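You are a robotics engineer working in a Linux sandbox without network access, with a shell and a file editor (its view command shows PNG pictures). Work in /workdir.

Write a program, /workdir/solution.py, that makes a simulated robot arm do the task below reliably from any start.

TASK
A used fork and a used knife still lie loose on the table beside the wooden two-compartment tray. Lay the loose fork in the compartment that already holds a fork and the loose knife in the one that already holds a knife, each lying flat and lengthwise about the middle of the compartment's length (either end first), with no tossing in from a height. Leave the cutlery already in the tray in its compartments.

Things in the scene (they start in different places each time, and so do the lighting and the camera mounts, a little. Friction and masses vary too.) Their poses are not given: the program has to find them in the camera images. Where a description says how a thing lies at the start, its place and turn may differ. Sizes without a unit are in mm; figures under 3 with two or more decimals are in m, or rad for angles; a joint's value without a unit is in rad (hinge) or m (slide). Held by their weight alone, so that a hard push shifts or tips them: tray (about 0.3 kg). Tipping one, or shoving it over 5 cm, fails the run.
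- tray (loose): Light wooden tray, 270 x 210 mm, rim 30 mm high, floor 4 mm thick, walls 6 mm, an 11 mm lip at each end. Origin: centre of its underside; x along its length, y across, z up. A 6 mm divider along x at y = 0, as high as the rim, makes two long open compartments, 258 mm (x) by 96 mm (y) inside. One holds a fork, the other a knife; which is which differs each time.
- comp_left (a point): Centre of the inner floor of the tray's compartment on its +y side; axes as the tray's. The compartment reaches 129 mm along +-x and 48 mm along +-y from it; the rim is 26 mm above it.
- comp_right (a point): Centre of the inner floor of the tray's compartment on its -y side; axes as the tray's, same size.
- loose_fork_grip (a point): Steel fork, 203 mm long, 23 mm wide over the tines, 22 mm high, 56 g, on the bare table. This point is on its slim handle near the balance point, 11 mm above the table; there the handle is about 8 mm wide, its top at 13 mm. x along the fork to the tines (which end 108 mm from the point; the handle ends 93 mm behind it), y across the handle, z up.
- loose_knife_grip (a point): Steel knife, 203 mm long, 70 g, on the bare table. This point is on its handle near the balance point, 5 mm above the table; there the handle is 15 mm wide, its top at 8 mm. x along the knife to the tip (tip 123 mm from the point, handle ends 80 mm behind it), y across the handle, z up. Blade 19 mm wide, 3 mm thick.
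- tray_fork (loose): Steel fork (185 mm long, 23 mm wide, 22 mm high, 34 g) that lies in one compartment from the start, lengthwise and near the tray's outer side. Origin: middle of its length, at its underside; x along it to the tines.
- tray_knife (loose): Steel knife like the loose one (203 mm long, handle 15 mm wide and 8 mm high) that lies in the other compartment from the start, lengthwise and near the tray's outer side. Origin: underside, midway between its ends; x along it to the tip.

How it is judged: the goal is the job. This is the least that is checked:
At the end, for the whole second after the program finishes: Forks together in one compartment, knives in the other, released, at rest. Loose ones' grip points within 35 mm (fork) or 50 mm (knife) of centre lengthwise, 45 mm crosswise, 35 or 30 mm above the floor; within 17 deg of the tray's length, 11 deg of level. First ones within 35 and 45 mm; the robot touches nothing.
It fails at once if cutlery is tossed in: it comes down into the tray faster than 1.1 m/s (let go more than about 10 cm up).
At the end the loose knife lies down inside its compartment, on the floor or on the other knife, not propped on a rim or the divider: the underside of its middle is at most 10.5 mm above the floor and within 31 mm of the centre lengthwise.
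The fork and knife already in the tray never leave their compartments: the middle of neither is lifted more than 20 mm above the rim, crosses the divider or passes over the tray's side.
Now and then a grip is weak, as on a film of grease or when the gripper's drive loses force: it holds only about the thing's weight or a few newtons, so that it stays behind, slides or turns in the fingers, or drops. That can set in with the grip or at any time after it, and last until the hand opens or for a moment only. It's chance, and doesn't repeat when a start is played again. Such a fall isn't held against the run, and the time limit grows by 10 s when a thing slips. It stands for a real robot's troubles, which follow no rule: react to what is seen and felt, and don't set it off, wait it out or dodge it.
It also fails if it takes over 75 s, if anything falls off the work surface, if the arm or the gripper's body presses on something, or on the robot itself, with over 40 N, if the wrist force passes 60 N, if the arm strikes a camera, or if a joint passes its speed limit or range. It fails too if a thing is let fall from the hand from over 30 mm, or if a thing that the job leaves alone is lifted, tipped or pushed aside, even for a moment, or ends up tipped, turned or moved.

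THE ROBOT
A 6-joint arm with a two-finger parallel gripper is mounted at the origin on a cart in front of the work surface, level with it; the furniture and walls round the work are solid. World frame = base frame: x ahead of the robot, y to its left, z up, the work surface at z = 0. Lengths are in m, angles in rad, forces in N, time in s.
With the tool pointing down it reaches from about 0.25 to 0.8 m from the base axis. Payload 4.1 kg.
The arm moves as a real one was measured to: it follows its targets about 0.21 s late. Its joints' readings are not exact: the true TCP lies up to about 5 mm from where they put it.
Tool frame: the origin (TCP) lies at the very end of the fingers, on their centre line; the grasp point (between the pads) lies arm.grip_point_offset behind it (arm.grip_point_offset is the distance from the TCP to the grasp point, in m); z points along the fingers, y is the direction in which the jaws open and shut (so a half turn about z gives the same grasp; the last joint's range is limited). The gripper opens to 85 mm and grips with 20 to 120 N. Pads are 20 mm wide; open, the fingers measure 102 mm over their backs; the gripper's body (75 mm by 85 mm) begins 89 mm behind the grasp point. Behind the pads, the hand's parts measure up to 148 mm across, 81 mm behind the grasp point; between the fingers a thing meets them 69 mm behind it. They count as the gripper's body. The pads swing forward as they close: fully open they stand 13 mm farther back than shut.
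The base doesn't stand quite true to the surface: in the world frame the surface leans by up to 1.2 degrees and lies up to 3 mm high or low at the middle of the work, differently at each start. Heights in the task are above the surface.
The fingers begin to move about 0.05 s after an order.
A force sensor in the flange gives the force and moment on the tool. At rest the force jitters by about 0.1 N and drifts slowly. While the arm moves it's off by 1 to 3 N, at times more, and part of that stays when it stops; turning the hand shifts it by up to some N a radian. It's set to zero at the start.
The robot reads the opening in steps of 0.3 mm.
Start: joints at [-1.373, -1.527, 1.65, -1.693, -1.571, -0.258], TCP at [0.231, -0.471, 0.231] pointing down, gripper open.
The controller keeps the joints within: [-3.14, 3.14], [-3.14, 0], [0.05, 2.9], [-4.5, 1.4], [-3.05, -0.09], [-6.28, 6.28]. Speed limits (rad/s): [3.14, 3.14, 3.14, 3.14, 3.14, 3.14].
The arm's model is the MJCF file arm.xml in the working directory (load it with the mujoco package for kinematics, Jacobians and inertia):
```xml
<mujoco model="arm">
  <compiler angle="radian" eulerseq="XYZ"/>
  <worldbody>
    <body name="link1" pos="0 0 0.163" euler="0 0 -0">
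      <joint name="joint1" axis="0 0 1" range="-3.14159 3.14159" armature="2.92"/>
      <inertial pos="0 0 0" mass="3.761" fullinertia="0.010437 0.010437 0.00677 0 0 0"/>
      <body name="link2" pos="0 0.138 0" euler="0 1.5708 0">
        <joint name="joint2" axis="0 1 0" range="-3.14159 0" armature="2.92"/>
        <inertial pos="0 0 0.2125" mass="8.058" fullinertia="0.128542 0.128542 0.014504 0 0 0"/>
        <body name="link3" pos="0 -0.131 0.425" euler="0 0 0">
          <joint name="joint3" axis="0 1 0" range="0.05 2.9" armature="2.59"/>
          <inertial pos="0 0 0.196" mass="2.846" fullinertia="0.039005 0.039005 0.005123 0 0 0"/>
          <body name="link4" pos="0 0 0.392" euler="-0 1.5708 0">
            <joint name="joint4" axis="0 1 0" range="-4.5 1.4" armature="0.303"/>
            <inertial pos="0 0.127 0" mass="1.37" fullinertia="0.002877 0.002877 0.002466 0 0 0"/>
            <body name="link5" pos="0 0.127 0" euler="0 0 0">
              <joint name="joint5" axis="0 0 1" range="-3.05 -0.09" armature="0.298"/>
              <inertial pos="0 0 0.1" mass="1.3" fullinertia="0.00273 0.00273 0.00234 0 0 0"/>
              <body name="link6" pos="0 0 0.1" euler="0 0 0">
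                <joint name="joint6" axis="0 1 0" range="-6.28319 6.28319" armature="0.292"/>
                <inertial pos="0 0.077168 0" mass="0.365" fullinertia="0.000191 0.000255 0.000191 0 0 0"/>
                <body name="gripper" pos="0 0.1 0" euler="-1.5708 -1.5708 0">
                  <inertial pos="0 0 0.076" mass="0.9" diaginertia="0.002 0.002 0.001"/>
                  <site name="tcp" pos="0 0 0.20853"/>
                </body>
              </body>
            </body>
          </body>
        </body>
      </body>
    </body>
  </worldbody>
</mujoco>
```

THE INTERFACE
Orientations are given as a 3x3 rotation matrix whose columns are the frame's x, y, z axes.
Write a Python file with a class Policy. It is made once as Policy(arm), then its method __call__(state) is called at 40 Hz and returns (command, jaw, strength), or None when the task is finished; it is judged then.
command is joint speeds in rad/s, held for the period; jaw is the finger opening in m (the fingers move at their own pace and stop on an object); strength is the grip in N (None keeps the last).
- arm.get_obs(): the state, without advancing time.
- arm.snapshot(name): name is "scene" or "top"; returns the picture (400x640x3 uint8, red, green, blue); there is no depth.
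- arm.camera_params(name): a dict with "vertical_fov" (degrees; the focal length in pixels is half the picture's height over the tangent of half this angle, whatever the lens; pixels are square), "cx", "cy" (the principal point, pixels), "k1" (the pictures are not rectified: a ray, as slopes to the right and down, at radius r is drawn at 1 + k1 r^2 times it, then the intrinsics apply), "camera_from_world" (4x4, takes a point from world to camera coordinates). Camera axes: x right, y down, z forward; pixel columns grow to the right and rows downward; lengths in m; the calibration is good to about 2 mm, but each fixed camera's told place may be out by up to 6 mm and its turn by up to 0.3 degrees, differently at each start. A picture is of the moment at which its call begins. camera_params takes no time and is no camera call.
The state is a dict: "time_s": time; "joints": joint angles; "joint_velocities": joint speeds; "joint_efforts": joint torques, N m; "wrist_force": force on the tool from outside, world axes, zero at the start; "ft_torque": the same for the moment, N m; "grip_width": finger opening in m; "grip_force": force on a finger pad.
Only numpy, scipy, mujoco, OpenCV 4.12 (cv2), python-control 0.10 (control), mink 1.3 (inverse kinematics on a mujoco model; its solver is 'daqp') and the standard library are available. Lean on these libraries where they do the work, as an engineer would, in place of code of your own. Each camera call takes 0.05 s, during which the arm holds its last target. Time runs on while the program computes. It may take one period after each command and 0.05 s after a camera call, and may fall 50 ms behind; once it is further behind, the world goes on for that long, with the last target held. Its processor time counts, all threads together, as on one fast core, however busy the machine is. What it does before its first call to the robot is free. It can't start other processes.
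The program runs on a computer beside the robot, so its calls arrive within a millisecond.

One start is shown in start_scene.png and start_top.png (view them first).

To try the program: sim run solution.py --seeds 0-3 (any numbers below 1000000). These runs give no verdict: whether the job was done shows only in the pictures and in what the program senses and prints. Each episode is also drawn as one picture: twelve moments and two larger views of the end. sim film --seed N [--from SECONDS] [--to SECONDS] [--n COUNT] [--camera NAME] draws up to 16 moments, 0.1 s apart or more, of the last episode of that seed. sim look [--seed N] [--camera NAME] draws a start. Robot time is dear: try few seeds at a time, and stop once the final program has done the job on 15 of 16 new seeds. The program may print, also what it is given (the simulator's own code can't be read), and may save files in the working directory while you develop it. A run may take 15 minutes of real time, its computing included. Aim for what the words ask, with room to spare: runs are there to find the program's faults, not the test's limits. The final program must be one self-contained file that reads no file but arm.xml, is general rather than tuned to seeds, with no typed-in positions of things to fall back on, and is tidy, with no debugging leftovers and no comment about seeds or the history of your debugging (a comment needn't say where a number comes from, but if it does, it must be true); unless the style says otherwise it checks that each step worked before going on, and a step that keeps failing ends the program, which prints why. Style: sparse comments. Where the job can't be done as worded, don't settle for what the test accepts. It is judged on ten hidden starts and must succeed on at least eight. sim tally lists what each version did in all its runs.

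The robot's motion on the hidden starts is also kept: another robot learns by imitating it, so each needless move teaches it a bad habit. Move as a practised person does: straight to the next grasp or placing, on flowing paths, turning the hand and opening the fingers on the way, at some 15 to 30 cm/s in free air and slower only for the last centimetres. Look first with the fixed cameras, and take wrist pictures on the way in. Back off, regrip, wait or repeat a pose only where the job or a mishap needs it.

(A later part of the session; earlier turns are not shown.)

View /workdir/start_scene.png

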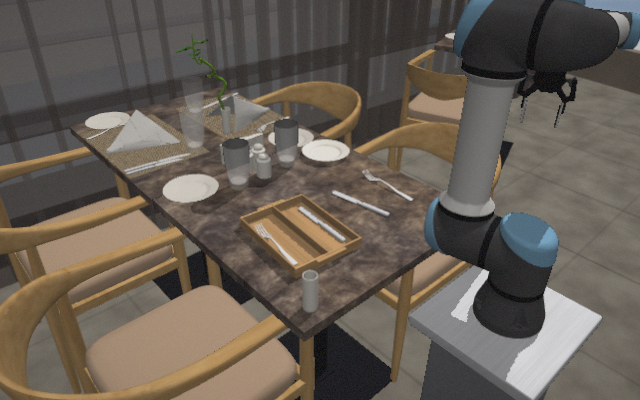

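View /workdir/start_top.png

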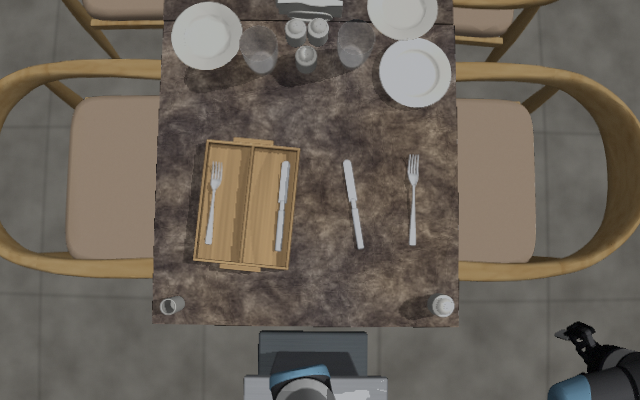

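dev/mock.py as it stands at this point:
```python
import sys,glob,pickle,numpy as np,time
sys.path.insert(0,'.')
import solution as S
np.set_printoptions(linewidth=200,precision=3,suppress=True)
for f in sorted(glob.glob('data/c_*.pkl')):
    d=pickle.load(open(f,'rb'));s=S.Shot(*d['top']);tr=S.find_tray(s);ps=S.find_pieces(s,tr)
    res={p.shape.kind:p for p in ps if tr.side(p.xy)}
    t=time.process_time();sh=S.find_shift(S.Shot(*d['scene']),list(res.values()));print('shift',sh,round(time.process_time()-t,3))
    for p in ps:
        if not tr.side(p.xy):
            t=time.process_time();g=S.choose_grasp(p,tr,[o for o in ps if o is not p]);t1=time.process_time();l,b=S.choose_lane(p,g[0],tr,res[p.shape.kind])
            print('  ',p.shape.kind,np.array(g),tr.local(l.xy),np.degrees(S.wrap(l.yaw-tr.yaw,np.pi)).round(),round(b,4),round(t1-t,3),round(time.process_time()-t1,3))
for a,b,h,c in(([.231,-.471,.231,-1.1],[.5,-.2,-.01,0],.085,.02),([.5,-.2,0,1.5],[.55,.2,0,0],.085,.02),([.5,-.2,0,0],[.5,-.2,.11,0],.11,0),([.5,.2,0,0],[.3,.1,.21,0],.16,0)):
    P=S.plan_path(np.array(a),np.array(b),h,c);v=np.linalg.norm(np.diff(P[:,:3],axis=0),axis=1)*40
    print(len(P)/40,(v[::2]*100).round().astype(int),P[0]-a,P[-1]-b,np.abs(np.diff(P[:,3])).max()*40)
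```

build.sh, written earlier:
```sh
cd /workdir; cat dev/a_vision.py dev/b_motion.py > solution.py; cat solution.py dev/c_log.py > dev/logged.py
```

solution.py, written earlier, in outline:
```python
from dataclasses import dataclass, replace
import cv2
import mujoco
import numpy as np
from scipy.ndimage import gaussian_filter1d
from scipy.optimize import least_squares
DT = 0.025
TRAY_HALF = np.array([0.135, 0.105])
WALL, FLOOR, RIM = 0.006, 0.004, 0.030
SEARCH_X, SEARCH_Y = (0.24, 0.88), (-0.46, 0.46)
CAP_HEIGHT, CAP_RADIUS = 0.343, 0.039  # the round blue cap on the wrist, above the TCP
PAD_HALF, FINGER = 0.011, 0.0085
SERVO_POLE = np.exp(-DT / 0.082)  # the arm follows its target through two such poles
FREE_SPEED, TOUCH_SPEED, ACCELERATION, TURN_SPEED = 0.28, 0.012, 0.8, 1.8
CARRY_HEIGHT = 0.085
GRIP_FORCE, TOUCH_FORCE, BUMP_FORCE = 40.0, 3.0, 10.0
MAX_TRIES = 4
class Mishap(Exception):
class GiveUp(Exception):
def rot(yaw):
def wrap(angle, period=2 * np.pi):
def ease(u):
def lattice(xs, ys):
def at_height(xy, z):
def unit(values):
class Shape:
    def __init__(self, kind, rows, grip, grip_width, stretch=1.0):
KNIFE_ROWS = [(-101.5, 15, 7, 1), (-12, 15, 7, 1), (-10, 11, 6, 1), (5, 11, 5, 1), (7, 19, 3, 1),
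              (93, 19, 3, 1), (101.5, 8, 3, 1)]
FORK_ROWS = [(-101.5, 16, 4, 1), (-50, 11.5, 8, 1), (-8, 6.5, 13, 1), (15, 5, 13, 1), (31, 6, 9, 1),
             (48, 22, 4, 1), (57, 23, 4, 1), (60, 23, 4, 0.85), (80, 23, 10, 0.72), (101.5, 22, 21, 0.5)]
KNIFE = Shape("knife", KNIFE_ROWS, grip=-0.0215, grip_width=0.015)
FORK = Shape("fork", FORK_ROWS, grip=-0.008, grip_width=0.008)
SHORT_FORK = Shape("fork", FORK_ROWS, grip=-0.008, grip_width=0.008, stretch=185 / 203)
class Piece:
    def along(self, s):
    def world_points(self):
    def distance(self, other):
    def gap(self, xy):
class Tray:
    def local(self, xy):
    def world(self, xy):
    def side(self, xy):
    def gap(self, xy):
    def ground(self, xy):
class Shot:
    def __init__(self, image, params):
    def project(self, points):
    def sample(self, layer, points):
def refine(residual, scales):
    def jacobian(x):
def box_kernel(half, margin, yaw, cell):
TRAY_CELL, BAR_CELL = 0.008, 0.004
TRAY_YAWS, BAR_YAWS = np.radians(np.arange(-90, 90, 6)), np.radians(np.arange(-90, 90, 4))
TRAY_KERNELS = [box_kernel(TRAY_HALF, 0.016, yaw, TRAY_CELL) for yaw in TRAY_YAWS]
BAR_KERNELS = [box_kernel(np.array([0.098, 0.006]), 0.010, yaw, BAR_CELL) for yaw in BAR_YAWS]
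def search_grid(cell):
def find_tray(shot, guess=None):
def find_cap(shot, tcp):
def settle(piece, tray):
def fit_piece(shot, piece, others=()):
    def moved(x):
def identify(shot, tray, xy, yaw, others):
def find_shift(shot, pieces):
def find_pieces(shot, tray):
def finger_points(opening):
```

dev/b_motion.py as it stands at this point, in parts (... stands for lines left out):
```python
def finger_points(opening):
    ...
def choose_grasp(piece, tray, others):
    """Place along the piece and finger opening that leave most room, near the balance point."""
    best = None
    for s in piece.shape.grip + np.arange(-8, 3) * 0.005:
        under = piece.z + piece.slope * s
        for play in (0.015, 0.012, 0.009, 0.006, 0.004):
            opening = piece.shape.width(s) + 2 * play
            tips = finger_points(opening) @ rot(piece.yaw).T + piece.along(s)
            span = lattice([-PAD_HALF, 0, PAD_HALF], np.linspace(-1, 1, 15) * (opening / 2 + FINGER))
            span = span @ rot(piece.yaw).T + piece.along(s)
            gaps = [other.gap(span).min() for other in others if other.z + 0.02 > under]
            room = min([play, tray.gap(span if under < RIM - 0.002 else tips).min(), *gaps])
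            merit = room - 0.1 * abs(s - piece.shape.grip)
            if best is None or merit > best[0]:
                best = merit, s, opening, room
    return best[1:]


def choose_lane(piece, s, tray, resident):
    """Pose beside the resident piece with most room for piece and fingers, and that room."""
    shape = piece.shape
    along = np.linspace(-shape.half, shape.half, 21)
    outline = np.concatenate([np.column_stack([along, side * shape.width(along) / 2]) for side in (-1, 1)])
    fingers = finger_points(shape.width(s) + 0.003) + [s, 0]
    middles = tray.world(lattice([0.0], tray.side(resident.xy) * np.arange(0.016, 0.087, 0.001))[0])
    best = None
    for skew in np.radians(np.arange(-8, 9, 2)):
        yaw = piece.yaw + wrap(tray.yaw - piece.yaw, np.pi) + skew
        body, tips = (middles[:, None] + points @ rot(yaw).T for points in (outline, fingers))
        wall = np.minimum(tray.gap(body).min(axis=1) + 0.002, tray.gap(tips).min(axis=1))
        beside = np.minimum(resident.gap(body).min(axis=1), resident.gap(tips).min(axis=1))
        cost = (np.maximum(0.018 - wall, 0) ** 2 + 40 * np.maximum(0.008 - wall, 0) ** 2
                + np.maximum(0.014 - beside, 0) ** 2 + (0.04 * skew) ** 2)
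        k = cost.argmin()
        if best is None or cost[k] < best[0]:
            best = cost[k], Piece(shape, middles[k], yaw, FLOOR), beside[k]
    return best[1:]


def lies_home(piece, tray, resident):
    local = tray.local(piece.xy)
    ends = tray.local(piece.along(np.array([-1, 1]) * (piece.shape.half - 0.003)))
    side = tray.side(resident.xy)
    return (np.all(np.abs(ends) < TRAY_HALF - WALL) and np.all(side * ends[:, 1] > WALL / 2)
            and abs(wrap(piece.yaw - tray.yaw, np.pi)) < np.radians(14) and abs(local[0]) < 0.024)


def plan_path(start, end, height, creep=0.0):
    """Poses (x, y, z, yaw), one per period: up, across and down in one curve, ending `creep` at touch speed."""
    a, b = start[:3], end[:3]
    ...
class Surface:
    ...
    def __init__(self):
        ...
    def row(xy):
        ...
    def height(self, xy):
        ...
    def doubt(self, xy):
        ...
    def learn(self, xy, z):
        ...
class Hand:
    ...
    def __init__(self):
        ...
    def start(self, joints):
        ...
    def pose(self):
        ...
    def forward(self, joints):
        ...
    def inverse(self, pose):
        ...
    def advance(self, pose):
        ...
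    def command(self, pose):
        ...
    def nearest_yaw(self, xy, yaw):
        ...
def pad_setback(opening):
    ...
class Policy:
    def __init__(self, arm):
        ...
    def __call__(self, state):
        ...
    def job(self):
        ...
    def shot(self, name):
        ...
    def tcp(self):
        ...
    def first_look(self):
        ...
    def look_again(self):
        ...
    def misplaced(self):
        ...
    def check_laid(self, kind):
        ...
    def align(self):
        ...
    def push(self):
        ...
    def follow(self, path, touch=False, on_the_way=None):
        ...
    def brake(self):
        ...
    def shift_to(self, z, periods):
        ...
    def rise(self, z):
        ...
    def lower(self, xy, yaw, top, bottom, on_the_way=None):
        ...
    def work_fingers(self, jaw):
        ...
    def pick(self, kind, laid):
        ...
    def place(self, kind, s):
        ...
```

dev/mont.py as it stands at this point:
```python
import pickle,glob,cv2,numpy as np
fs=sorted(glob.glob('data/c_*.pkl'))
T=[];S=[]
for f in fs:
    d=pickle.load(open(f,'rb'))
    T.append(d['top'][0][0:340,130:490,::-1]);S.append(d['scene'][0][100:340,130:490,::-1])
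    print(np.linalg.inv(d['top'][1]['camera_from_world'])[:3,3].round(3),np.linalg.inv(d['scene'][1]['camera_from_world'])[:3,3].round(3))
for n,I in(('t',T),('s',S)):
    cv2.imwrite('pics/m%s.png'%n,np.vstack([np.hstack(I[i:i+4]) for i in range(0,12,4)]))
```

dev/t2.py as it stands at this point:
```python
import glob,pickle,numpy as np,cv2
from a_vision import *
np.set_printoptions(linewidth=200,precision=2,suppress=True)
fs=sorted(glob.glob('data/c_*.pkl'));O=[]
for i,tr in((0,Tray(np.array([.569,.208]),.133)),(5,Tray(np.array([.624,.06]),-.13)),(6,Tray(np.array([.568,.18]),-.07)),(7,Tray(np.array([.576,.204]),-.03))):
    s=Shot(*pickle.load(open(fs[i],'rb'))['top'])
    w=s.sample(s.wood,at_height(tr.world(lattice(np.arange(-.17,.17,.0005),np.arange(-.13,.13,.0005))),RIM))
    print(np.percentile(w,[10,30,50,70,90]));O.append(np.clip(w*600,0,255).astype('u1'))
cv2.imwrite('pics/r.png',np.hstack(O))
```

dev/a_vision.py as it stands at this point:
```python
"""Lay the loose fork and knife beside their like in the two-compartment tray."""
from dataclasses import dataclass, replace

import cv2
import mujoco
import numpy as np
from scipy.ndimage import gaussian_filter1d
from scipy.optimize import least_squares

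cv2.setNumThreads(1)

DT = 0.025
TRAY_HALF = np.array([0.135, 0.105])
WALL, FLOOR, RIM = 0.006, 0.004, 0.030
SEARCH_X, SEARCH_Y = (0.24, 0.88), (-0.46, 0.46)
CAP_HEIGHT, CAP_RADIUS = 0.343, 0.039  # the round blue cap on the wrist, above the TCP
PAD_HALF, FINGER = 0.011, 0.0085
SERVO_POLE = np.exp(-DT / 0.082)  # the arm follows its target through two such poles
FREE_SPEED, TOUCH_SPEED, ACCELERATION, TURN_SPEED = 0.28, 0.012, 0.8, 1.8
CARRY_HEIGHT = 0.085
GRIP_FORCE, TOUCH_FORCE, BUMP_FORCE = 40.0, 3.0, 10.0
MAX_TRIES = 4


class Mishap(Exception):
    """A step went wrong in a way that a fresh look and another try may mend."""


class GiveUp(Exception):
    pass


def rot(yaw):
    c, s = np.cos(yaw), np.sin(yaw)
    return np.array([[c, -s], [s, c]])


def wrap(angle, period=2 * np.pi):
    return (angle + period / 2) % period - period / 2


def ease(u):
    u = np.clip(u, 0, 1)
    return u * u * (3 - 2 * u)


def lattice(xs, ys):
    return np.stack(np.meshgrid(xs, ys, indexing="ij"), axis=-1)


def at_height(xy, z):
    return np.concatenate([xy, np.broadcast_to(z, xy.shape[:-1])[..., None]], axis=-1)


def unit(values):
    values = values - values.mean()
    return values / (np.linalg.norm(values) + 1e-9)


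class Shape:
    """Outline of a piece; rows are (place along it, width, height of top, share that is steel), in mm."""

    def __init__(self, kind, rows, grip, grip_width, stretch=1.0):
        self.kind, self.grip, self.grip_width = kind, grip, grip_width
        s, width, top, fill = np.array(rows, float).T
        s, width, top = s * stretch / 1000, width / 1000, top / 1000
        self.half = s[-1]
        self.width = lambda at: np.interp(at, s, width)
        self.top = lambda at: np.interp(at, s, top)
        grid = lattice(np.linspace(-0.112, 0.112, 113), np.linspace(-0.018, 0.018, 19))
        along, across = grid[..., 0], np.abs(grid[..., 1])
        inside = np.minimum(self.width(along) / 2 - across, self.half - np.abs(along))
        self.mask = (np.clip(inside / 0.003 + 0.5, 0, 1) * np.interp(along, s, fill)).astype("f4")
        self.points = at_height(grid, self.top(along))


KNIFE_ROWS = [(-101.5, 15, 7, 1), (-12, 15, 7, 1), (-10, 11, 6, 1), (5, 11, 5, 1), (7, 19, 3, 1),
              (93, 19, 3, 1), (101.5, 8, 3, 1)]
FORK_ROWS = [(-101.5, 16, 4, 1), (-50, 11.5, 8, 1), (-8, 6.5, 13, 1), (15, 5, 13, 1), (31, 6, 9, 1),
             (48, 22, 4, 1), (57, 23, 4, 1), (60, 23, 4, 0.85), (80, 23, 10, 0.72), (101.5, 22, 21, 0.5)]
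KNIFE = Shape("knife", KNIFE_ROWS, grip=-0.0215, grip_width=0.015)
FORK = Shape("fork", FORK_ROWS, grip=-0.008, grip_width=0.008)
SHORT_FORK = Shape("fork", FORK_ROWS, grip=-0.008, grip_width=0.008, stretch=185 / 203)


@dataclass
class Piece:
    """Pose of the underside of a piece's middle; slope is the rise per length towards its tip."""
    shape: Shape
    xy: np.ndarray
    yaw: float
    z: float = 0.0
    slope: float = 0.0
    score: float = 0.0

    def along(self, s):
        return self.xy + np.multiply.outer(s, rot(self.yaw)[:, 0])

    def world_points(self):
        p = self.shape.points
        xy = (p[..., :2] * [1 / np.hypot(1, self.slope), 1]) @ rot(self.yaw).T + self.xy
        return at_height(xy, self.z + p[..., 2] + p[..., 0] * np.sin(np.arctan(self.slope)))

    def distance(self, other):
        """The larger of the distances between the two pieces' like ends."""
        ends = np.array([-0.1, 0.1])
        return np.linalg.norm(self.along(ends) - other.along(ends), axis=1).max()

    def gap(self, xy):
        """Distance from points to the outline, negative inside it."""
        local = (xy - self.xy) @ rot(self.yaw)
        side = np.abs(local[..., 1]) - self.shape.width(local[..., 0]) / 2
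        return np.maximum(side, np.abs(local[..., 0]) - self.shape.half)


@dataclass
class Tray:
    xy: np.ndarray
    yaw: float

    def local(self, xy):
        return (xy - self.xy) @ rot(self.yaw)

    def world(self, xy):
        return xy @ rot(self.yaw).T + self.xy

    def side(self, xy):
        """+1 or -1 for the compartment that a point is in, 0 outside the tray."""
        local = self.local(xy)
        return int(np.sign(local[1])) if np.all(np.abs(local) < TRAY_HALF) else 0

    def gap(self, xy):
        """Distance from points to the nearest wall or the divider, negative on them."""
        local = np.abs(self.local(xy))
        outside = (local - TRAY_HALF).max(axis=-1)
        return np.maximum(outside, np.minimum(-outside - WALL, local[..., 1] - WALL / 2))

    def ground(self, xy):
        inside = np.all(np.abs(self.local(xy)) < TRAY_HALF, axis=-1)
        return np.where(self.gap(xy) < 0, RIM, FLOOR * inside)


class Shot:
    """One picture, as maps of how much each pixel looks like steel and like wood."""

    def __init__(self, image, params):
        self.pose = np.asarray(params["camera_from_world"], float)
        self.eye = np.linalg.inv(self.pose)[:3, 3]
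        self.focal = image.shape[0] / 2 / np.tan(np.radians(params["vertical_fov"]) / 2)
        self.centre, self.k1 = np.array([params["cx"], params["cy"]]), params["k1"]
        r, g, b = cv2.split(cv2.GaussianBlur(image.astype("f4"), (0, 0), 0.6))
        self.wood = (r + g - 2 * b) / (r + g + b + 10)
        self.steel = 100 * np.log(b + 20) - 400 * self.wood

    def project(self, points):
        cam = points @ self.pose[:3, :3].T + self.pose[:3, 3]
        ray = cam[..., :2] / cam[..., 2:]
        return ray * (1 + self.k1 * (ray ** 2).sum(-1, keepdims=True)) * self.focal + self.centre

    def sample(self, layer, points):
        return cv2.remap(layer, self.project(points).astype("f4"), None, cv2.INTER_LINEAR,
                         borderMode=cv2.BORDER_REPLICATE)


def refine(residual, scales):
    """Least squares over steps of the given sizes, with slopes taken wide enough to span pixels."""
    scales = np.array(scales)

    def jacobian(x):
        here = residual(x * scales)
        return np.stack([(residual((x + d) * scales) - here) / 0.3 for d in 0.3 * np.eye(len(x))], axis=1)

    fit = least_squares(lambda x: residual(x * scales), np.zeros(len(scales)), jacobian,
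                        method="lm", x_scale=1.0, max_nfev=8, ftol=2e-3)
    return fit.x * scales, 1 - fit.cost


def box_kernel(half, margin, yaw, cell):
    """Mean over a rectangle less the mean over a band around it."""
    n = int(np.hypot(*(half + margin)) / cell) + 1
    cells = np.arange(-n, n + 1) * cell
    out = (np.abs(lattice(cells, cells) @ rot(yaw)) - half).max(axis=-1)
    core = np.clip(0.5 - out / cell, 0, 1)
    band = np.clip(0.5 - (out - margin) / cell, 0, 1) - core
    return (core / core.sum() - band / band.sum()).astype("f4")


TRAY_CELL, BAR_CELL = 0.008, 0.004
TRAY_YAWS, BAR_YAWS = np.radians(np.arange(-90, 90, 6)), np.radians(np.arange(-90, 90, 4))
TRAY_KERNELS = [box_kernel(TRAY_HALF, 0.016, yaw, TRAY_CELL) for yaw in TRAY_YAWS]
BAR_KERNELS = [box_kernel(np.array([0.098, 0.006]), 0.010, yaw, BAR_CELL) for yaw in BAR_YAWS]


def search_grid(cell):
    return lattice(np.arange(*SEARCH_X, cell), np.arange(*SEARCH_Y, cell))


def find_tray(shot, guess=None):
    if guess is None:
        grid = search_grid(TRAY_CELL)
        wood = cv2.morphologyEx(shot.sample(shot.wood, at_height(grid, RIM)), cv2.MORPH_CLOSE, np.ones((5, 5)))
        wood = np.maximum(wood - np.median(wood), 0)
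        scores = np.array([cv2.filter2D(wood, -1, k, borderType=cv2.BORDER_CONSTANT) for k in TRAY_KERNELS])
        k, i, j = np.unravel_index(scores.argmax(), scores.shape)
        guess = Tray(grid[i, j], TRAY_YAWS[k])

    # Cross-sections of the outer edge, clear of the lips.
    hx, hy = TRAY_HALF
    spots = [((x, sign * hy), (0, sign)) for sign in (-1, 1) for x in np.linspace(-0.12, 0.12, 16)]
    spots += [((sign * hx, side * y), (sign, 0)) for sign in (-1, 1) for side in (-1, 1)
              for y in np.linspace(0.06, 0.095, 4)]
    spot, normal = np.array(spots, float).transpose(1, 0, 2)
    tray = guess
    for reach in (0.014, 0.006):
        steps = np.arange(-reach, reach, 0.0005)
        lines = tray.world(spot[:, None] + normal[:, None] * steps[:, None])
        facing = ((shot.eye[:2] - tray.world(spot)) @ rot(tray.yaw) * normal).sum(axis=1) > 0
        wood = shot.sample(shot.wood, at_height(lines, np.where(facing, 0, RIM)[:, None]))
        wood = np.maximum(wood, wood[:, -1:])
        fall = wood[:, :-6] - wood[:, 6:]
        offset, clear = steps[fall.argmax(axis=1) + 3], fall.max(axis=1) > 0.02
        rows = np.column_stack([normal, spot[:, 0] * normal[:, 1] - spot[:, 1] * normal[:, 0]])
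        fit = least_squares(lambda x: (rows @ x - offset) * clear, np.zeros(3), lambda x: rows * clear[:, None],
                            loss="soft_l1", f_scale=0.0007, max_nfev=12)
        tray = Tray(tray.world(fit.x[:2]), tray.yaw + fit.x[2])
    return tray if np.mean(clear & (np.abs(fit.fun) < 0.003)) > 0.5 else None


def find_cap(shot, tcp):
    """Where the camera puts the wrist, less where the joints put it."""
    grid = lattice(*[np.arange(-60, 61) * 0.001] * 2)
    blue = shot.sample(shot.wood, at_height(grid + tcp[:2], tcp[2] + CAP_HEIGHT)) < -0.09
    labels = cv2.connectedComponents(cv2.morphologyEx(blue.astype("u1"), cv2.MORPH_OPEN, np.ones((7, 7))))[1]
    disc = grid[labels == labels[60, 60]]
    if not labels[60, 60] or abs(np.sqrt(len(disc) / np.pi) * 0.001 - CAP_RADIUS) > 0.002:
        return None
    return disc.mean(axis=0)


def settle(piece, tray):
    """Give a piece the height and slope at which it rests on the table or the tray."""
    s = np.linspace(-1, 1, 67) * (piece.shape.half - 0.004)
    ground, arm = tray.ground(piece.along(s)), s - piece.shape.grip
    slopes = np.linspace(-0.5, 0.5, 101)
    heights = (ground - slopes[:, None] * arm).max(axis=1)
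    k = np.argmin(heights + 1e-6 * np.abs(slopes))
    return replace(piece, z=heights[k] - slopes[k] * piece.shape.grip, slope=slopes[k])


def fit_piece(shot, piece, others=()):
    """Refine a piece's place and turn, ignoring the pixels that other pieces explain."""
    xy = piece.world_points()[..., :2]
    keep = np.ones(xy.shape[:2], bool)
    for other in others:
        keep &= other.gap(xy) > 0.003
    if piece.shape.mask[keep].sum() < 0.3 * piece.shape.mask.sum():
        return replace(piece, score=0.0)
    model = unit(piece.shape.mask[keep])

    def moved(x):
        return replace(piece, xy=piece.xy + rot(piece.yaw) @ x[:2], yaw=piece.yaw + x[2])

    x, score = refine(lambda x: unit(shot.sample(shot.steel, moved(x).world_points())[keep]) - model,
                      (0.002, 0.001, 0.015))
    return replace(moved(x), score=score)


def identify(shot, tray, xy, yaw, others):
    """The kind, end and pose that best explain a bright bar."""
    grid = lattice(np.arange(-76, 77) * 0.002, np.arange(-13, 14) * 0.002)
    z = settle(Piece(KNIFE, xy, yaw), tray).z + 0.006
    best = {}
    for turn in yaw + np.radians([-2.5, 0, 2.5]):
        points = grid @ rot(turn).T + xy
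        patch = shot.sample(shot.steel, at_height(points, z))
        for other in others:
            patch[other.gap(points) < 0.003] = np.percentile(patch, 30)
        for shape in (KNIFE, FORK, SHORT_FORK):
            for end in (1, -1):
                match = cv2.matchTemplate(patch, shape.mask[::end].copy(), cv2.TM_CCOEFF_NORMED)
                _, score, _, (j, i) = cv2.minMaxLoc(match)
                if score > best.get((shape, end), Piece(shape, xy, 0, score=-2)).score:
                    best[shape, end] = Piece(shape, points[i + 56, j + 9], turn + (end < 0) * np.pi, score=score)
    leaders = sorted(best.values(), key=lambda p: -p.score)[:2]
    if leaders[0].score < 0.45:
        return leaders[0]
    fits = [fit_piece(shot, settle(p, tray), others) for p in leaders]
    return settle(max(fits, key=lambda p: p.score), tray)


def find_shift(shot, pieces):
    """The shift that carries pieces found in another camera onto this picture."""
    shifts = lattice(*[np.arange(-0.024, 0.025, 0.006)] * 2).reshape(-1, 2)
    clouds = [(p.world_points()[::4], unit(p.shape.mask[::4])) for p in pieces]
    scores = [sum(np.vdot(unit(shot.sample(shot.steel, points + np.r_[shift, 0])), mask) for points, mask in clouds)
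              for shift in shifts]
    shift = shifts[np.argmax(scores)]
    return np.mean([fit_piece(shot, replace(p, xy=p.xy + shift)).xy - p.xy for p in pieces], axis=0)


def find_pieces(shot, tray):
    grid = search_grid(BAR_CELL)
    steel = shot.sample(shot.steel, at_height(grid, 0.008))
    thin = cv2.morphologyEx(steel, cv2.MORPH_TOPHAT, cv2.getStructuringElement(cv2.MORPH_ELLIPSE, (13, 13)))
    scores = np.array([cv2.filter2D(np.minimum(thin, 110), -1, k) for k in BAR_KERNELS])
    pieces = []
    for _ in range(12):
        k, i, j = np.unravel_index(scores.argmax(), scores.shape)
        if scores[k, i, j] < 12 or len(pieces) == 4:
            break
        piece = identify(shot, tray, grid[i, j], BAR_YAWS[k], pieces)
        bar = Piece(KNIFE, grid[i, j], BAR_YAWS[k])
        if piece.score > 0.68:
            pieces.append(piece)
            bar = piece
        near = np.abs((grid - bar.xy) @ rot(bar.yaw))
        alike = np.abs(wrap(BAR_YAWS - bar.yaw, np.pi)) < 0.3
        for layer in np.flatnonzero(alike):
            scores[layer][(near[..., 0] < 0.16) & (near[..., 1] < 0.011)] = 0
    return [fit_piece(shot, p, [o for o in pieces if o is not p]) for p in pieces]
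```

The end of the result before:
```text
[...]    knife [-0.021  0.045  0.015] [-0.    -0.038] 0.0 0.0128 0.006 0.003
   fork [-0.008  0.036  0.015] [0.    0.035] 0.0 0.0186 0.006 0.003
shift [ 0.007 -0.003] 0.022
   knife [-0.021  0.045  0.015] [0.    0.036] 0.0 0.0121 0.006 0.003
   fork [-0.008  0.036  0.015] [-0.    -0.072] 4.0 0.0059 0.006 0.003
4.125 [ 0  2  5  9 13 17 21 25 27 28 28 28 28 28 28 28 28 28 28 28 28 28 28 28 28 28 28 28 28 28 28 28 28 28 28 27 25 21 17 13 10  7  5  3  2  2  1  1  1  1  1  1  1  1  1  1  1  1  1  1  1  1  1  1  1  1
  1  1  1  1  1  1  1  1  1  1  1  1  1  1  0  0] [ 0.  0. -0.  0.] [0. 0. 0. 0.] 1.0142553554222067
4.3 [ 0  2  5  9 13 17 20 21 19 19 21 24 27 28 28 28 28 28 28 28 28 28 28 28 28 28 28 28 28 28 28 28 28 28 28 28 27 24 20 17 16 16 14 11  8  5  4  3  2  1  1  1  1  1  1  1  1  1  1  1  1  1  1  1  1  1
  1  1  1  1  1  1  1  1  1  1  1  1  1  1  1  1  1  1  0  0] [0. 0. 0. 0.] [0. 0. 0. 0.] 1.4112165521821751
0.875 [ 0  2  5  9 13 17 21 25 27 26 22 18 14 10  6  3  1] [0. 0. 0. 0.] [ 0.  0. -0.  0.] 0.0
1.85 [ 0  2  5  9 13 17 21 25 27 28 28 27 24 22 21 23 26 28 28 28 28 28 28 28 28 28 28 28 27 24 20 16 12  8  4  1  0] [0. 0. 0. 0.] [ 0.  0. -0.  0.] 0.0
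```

```bash
cd /workdir; python - <<'E'
p='/workdir/dev/b_motion.py';s=open(p).read()
s=s.replace("merit = room - 0.1 * abs(s - piece.shape.grip)","merit = min(room, 0.010) + 0.05 * room - 0.1 * abs(s - piece.shape.grip)")
open(p,'w').write(s)
E
sh dev/build.sh; cat > dev/lanes.py <<'E'
import sys,glob,pickle,numpy as np,cv2
sys.path.insert(0,'.')
import solution as S
O=[]
for f in sorted(glob.glob('data/c_*.pkl')):
    d=pickle.load(open(f,'rb'));s=S.Shot(*d['top']);tr=S.find_tray(s);ps=S.find_pieces(s,tr)
    res={p.shape.kind:p for p in ps if tr.side(p.xy)}
    g=tr.world(S.lattice(np.arange(-.14,.14,.0007),np.arange(-.11,.11,.0007)))
    im=s.sample(d['top'][0],S.at_height(g,.008))[...,::-1].copy();im[tr.gap(g)<0]//=2
    for p in ps:
        if not tr.side(p.xy):
            l,b=S.choose_lane(p,p.shape.grip,tr,res[p.shape.kind]);im[l.gap(g)<0]=(255,100,0)
            loc=np.abs((g-l.along(p.shape.grip))@S.rot(l.yaw));w=p.shape.width(p.shape.grip)/2
            im[(loc[...,0]<.011)&(loc[...,1]>w)&(loc[...,1]<w+.0085)]=0
    O.append(im)
cv2.imwrite('pics/r.png',np.vstack([np.hstack(O[i:i+6]) for i in(0,6)]))
E
python dev/lanes.py
```

View /workdir/pics/r.png

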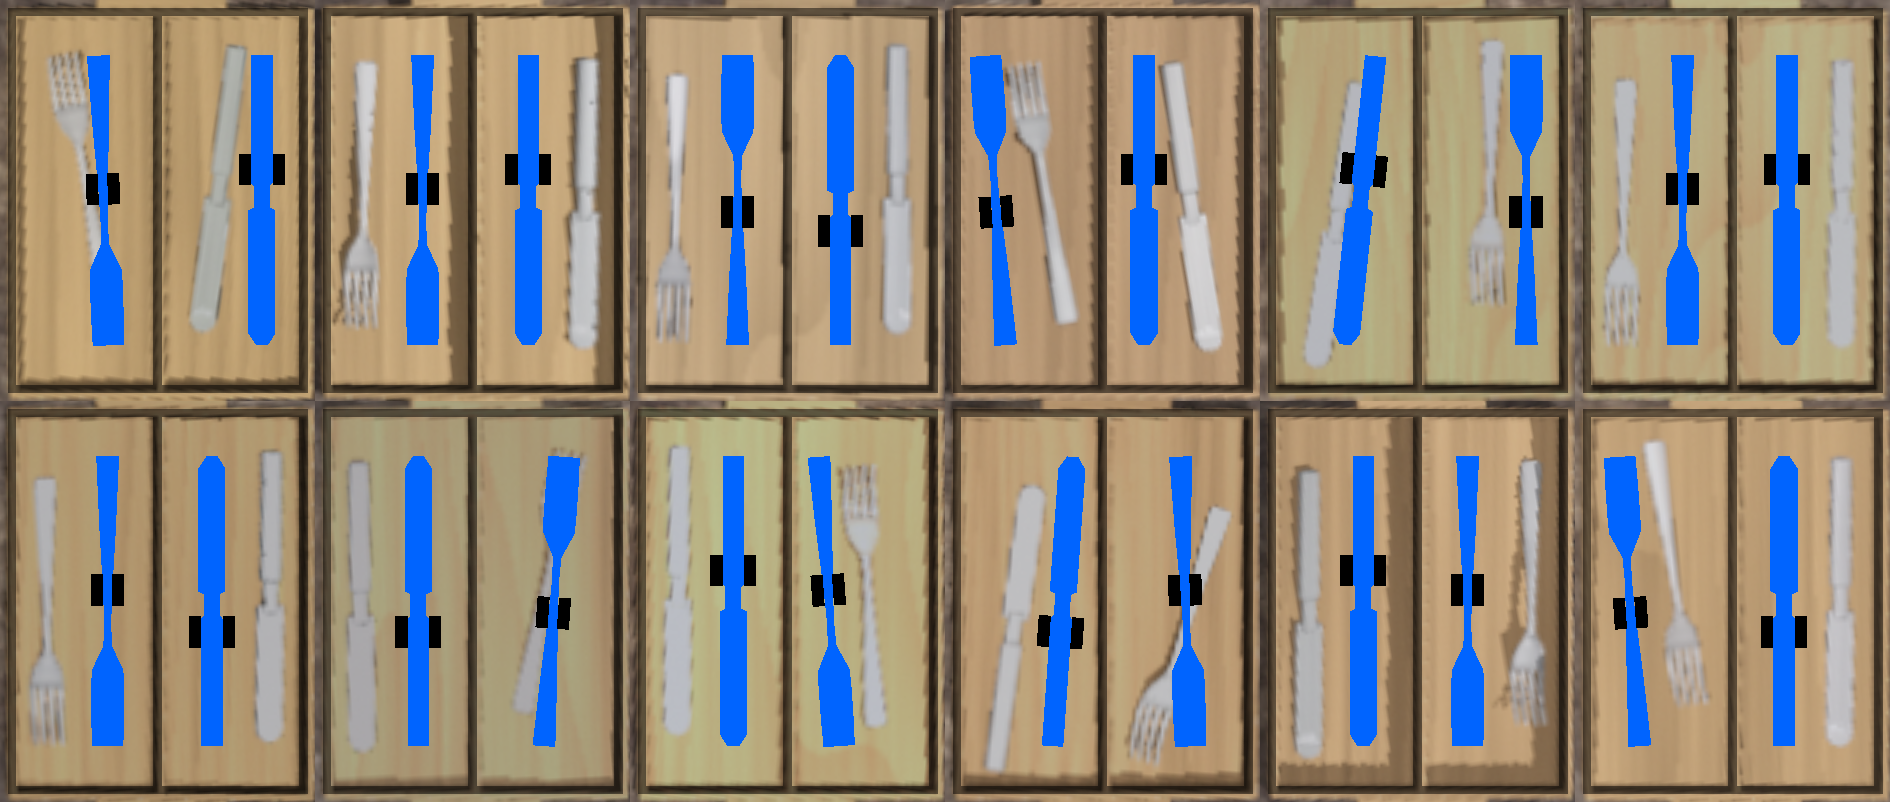

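```bash
cd /workdir; python - <<'E'
p='/workdir/dev/b_motion.py';s=open(p).read()
a=s.index("def choose_lane");b=s.index("def lies_home")
s=s[:a]+'''def choose_lane(piece, s, tray, resident):
    """Pose beside the resident piece with most room for piece and fingers, and the room to that piece."""
    def lack(wanted, room):
        return np.maximum(wanted - room, 0) ** 2

    shape = piece.shape
    along = np.linspace(-shape.half, shape.half, 15)
    outline = np.concatenate([np.column_stack([along, side * shape.width(along) / 2]) for side in (-1, 1)])
    fingers = finger_points(shape.width(s) + 0.002) + [s, 0]
    spots = lattice([-0.01, 0, 0.01], tray.side(resident.xy) * np.arange(0.020, 0.083, 0.001)).reshape(-1, 2)
    middles = tray.world(spots)
    flank = np.sign((middles - resident.xy) @ rot(resident.yaw)[:, 1])[:, None]
    best = None
    for skew in np.radians(np.arange(-10, 11, 2)):
        yaw = piece.yaw + wrap(tray.yaw - piece.yaw, np.pi) + skew
        body, tips = (middles[:, None] + points @ rot(yaw).T for points in (outline, fingers))
        wall = np.minimum(tray.gap(body).min(axis=1) + 0.002, tray.gap(tips).min(axis=1))
        by_body, by_tips = (resident.gap(points, flank).min(axis=1) for points in (body, tips))
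        cost = (0.7 * lack(0.018, wall) + 80 * lack(0.007, wall) + lack(0.013, by_tips) + 10 * lack(0.003, by_tips)
                + 0.4 * lack(0.010, by_body) + 2 * lack(0.002, by_body) + (0.04 * skew) ** 2 + 0.2 * spots[:, 0] ** 2)
        k = cost.argmin()
        if best is None or cost[k] < best[0]:
            best = cost[k], Piece(shape, middles[k], yaw, FLOOR), min(by_body[k], by_tips[k])
    return best[1:]


'''+s[b:]
open(p,'w').write(s)
p='/workdir/dev/a_vision.py';s=open(p).read()
s=s.replace('''    def gap(self, xy):
        """Distance from points to the outline, negative inside it."""
        local = (xy - self.xy) @ rot(self.yaw)
        side = np.abs(local[..., 1]) - self.shape.width(local[..., 0]) / 2
        return np.maximum(side, np.abs(local[..., 0]) - self.shape.half)
''','''    def gap(self, xy, flank=None):
        """Distance from points to the outline, negative inside it or, given a flank (+1 or -1), past it."""
        local = (xy - self.xy) @ rot(self.yaw)
        across = np.abs(local[..., 1]) if flank is None else flank * local[..., 1]
        return np.maximum(across - self.shape.width(local[..., 0]) / 2, np.abs(local[..., 0]) - self.shape.half)
''')
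open(p,'w').write(s)
E
sh dev/build.sh; python dev/lanes.py; OMP_NUM_THREADS=1 python dev/mock.py | grep -E "knife|fork"
```

View /workdir/pics/r.png

```text
   knife [-0.021  0.045  0.015] [0.01  0.075] 0.0 0.0056 0.006 0.007
   fork [-0.008  0.036  0.015] [ 0.    -0.078] 4.0 0.0 0.006 0.007
   knife [-0.021  0.045  0.015] [-0.     0.038] 0.0 0.0165 0.006 0.007
   fork [-0.008  0.036  0.015] [-0.    -0.034] 0.0 0.021 0.006 0.007
   knife [-0.021  0.045  0.015] [0.    0.038] 0.0 0.0124 0.007 0.008
   fork [-0.008  0.036  0.015] [ 0.    -0.034] 0.0 0.0238 0.007 0.008
   knife [-0.021  0.045  0.015] [-0.     0.027] 0.0 0.0052 0.006 0.007
   fork [-0.008  0.036  0.015] [-0.    -0.076] 2.0 0.0014 0.006 0.007
   knife [-0.021  0.045  0.015] [ 0.01 -0.03] -6.0 -0.0005 0.007 0.008
   fork [-0.008  0.036  0.015] [-0.01   0.075] -2.0 0.0066 0.007 0.008
   knife [-0.021  0.039  0.012] [0.    0.038] 0.0 0.0138 0.007 0.008
   fork [-0.008  0.036  0.015] [-0.    -0.034] 0.0 0.0206 0.007 0.008
   knife [-0.021  0.045  0.015] [-0.     0.038] 0.0 0.0142 0.007 0.007
   fork [-0.008  0.036  0.015] [-0.    -0.034] 0.0 0.0205 0.006 0.007
   knife [-0.021  0.045  0.015] [-0.    -0.038] 0.0 0.0137 0.007 0.007
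   fork [-0.008  0.036  0.015] [-0.01   0.024] -4.0 0.0015 0.006 0.008
   knife [-0.021  0.045  0.015] [-0.    -0.038] 0.0 0.0138 0.006 0.007
   fork [-0.008  0.036  0.015] [0.    0.029] 2.0 0.0052 0.006 0.007
   knife [-0.021  0.045  0.015] [ 0.01  -0.029] -4.0 0.0075 0.006 0.007
   fork [-0.008  0.036  0.015] [-0.     0.026] -4.0 -0.0094 0.006 0.007
   knife [-0.021  0.045  0.015] [-0.    -0.038] 0.0 0.0133 0.006 0.007
   fork [-0.008  0.036  0.015] [0.    0.034] 0.0 0.0196 0.006 0.007
   knife [-0.021  0.045  0.015] [-0.     0.037] 0.0 0.0116 0.006 0.007
   fork [-0.008  0.036  0.015] [-0.    -0.072] 2.0 0.0025 0.006 0.007
```

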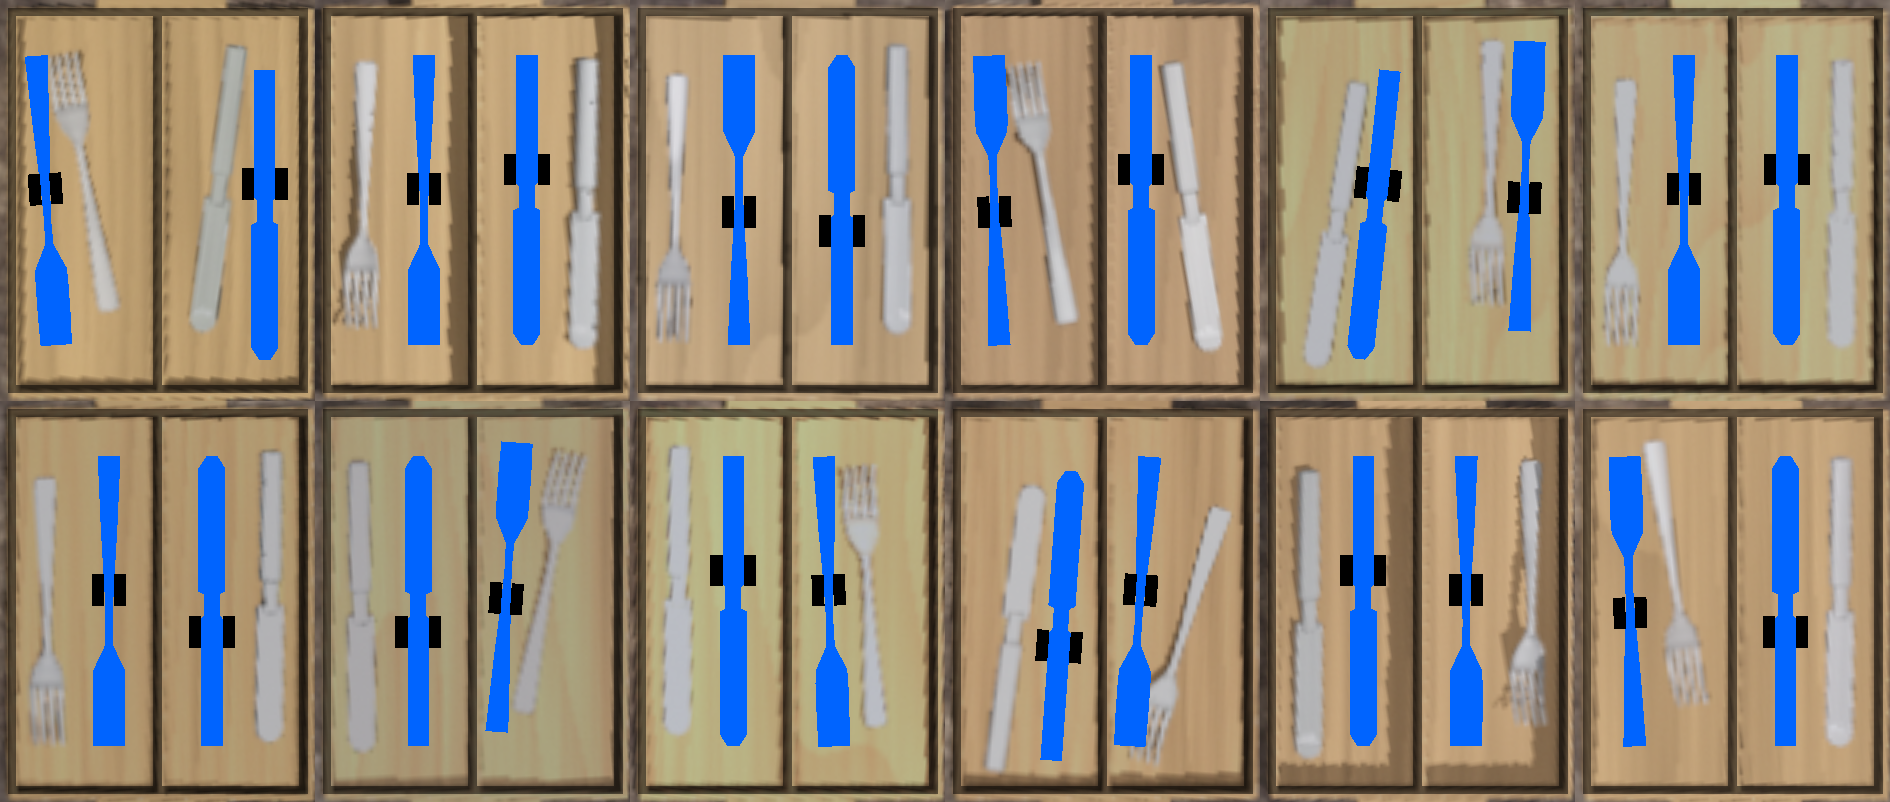

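```bash
cd /workdir; sim run dev/logged.py --seeds 0-3
```

```text
seed 0: ran (17.29 s, 0.22 s of it while the program computed)
  peaks (forces smoothed over 0.04 s; joint_speed as a share of its limit): {'wrist_N': 19.13, 'joint_speed': 0.43}
  printed:
      scenefit knife 0.96 [ 4.  -0.4] -0.9
      scenefit fork 0.86 [ 1.6 -2.5] 1.1
      offset [3.7 2.3]
      t=4.12 xy [ 0.619 -0.283] top -2.2 doubt 11.9 z -5.2 w 45.1
      lane knife [-0. 27.] 0.0 beside 5.2
      offset [1.7 2.8]
      t=8.22 xy [0.523 0.259] top 4.0 doubt 11.4 z 8.6 w 11.2
      scenefit knife 0.96 [3.6 1.2] -8.7
      scenefit knife 0.96 [3.6 1.7] -0.2
      offset [2.1 3.5]
      t=11.14 xy [ 0.581 -0.079] top -1.2 doubt 2.8 z -1.8 w 36.6
      lane fork [ -0. -76.] 2.0 beside 1.4
      offset [1.  2.5]
      t=14.84 xy [0.537 0.153] top 19.7 doubt 2.8 z 7.2 w 3.7
      scenefit fork 0.81 [ 3.1 -1. ] 0.7
      scenefit fork 0.86 [-0.5 -3. ] 2.5
    Done: both pieces lie in their compartments.
    /workdir/data/r_24822523.pkl
seed 1: ran (18.98 s, 0.43 s of it while the program computed)
  peaks (forces smoothed over 0.04 s; joint_speed as a share of its limit): {'wrist_N': 20.04, 'joint_speed': 0.61}
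  printed:
      scenefit knife 0.96 [ 2.  -1.7] -0.3
      scenefit fork 0.82 [ 2.9 -0.4] 2.3
      offset [-3.6 10.3]
      t=3.49 xy [ 0.455 -0.203] top -1.1 doubt 10.8 z -1.1 w 36.6
      lane fork [  0. -78.] 4.0 beside 0.0
      offset [-6.7  7.8]
      t=8.04 xy [0.571 0.13 ] top 16.9 doubt 8.5 z 4.0 w 3.7
      scenefit fork 0.61 [ 7.7 -5.3] 6.8
      scenefit fork 0.78 [15.2 -8.3] 4.3
    9.2 s: the fork is not seen where it was laid
      offset [-6.2  8.7]
      t=13.56 xy [0.521 0.006] top -2.2 doubt 5.9 z -3.9 w 45.1
      lane knife [10. 74.] -2.0 beside 4.7
      offset [-6.4  7.5]
      t=16.51 xy [0.548 0.274] top 1.2 doubt 6.6 z 2.8 w 11.2
      scenefit knife 0.95 [ 2.4 -0.7] -0.1
      scenefit knife 0.91 [ 2.1 -0.4] 0.1
    Done: both pieces lie in their compartments.
    /workdir/data/r_24824998.pkl
seed 2: ran (15.83 s, 0.23 s of it while the program computed)
  peaks (forces smoothed over 0.04 s; joint_speed as a share of its limit): {'wrist_N': 14.67, 'joint_speed': 0.35}
  printed:
      scenefit knife 0.96 [-5.6 -0.4] -1.0
      scenefit fork 0.89 [-4.8  3.8] -1.2
      offset [3.6 3.3]
      t=4.23 xy [ 0.572 -0.219] top -2.2 doubt 10.6 z -8.0 w 45.1
      lane knife [-0. 38.] 0.0 beside 16.5
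      offset [1.6 2.7]
      t=8.01 xy [0.532 0.215] top 2.8 doubt 10.4 z 5.5 w 11.2
      scenefit knife 0.96 [-0.4 -2.1] -1.0
      scenefit knife 0.96 [-0.3  2.2] -0.3
      offset [2.3 4.7]
      t=10.76 xy [ 0.583 -0.073] top -4.3 doubt 2.9 z -4.8 w 36.6
      lane fork [ -0. -34.] 0.0 beside 21.0
      offset [1.5 2.3]
      t=13.38 xy [0.537 0.142] top 4.1 doubt 2.9 z 4.3 w 3.7
      scenefit fork 0.87 [-0.7  2.1] -1.2
      scenefit fork 0.88 [0.5 4.1] -0.4
    Done: both pieces lie in their compartments.
    /workdir/data/r_24822063.pkl
seed 3: ran (15.97 s, 0.23 s of it while the program computed)
  peaks (forces smoothed over 0.04 s; joint_speed as a share of its limit): {'wrist_N': 17.75, 'joint_speed': 0.22}
  printed:
      scenefit knife 0.92 [-1.6 -1. ] -2.6
      scenefit fork 0.82 [2.7 0.9] -2.2
      offset [ 1.2 -0.9]
      t=4.12 xy [ 0.514 -0.241] top -1.1 doubt 11.1 z -7.7 w 36.6
      lane fork [  0. -34.] 0.0 beside 23.8
      offset [-2.2 -0.7]
      t=7.70 xy [0.591 0.113] top 1.9 doubt 8.5 z 2.0 w 3.7
      scenefit fork 0.82 [2.1 0.9] -2.2
      scenefit fork 0.82 [ 8.1 -0.6] -0.5
      offset [-1.1 -0. ]
      t=10.43 xy [ 0.481 -0.119] top -7.1 doubt 3.4 z -8.3 w 45.1
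      lane knife [ 0. 38.] 0.0 beside 12.4
      offset [-2.3 -0.5]
      t=13.50 xy [0.602 0.185] top 2.7 doubt 3.8 z 3.0 w 11.2
      scenefit knife 0.88 [-1.8 -0.7] -2.4
      scenefit knife 0.9 [2.7 0.5] 0.5
    Done: both pieces lie in their compartments.
    /workdir/data/r_24820125.pkl
seed 0 drawn, picture: /workdir/pics/film_18_0.png
seed 1 drawn, picture: /workdir/pics/film_18_1.png
seed 2 drawn, picture: /workdir/pics/film_18_2.png
seed 3 drawn, picture: /workdir/pics/film_18_3.png
4 run
```

View /workdir/pics/film_18_1.png

View /workdir/pics/film_18_0.png

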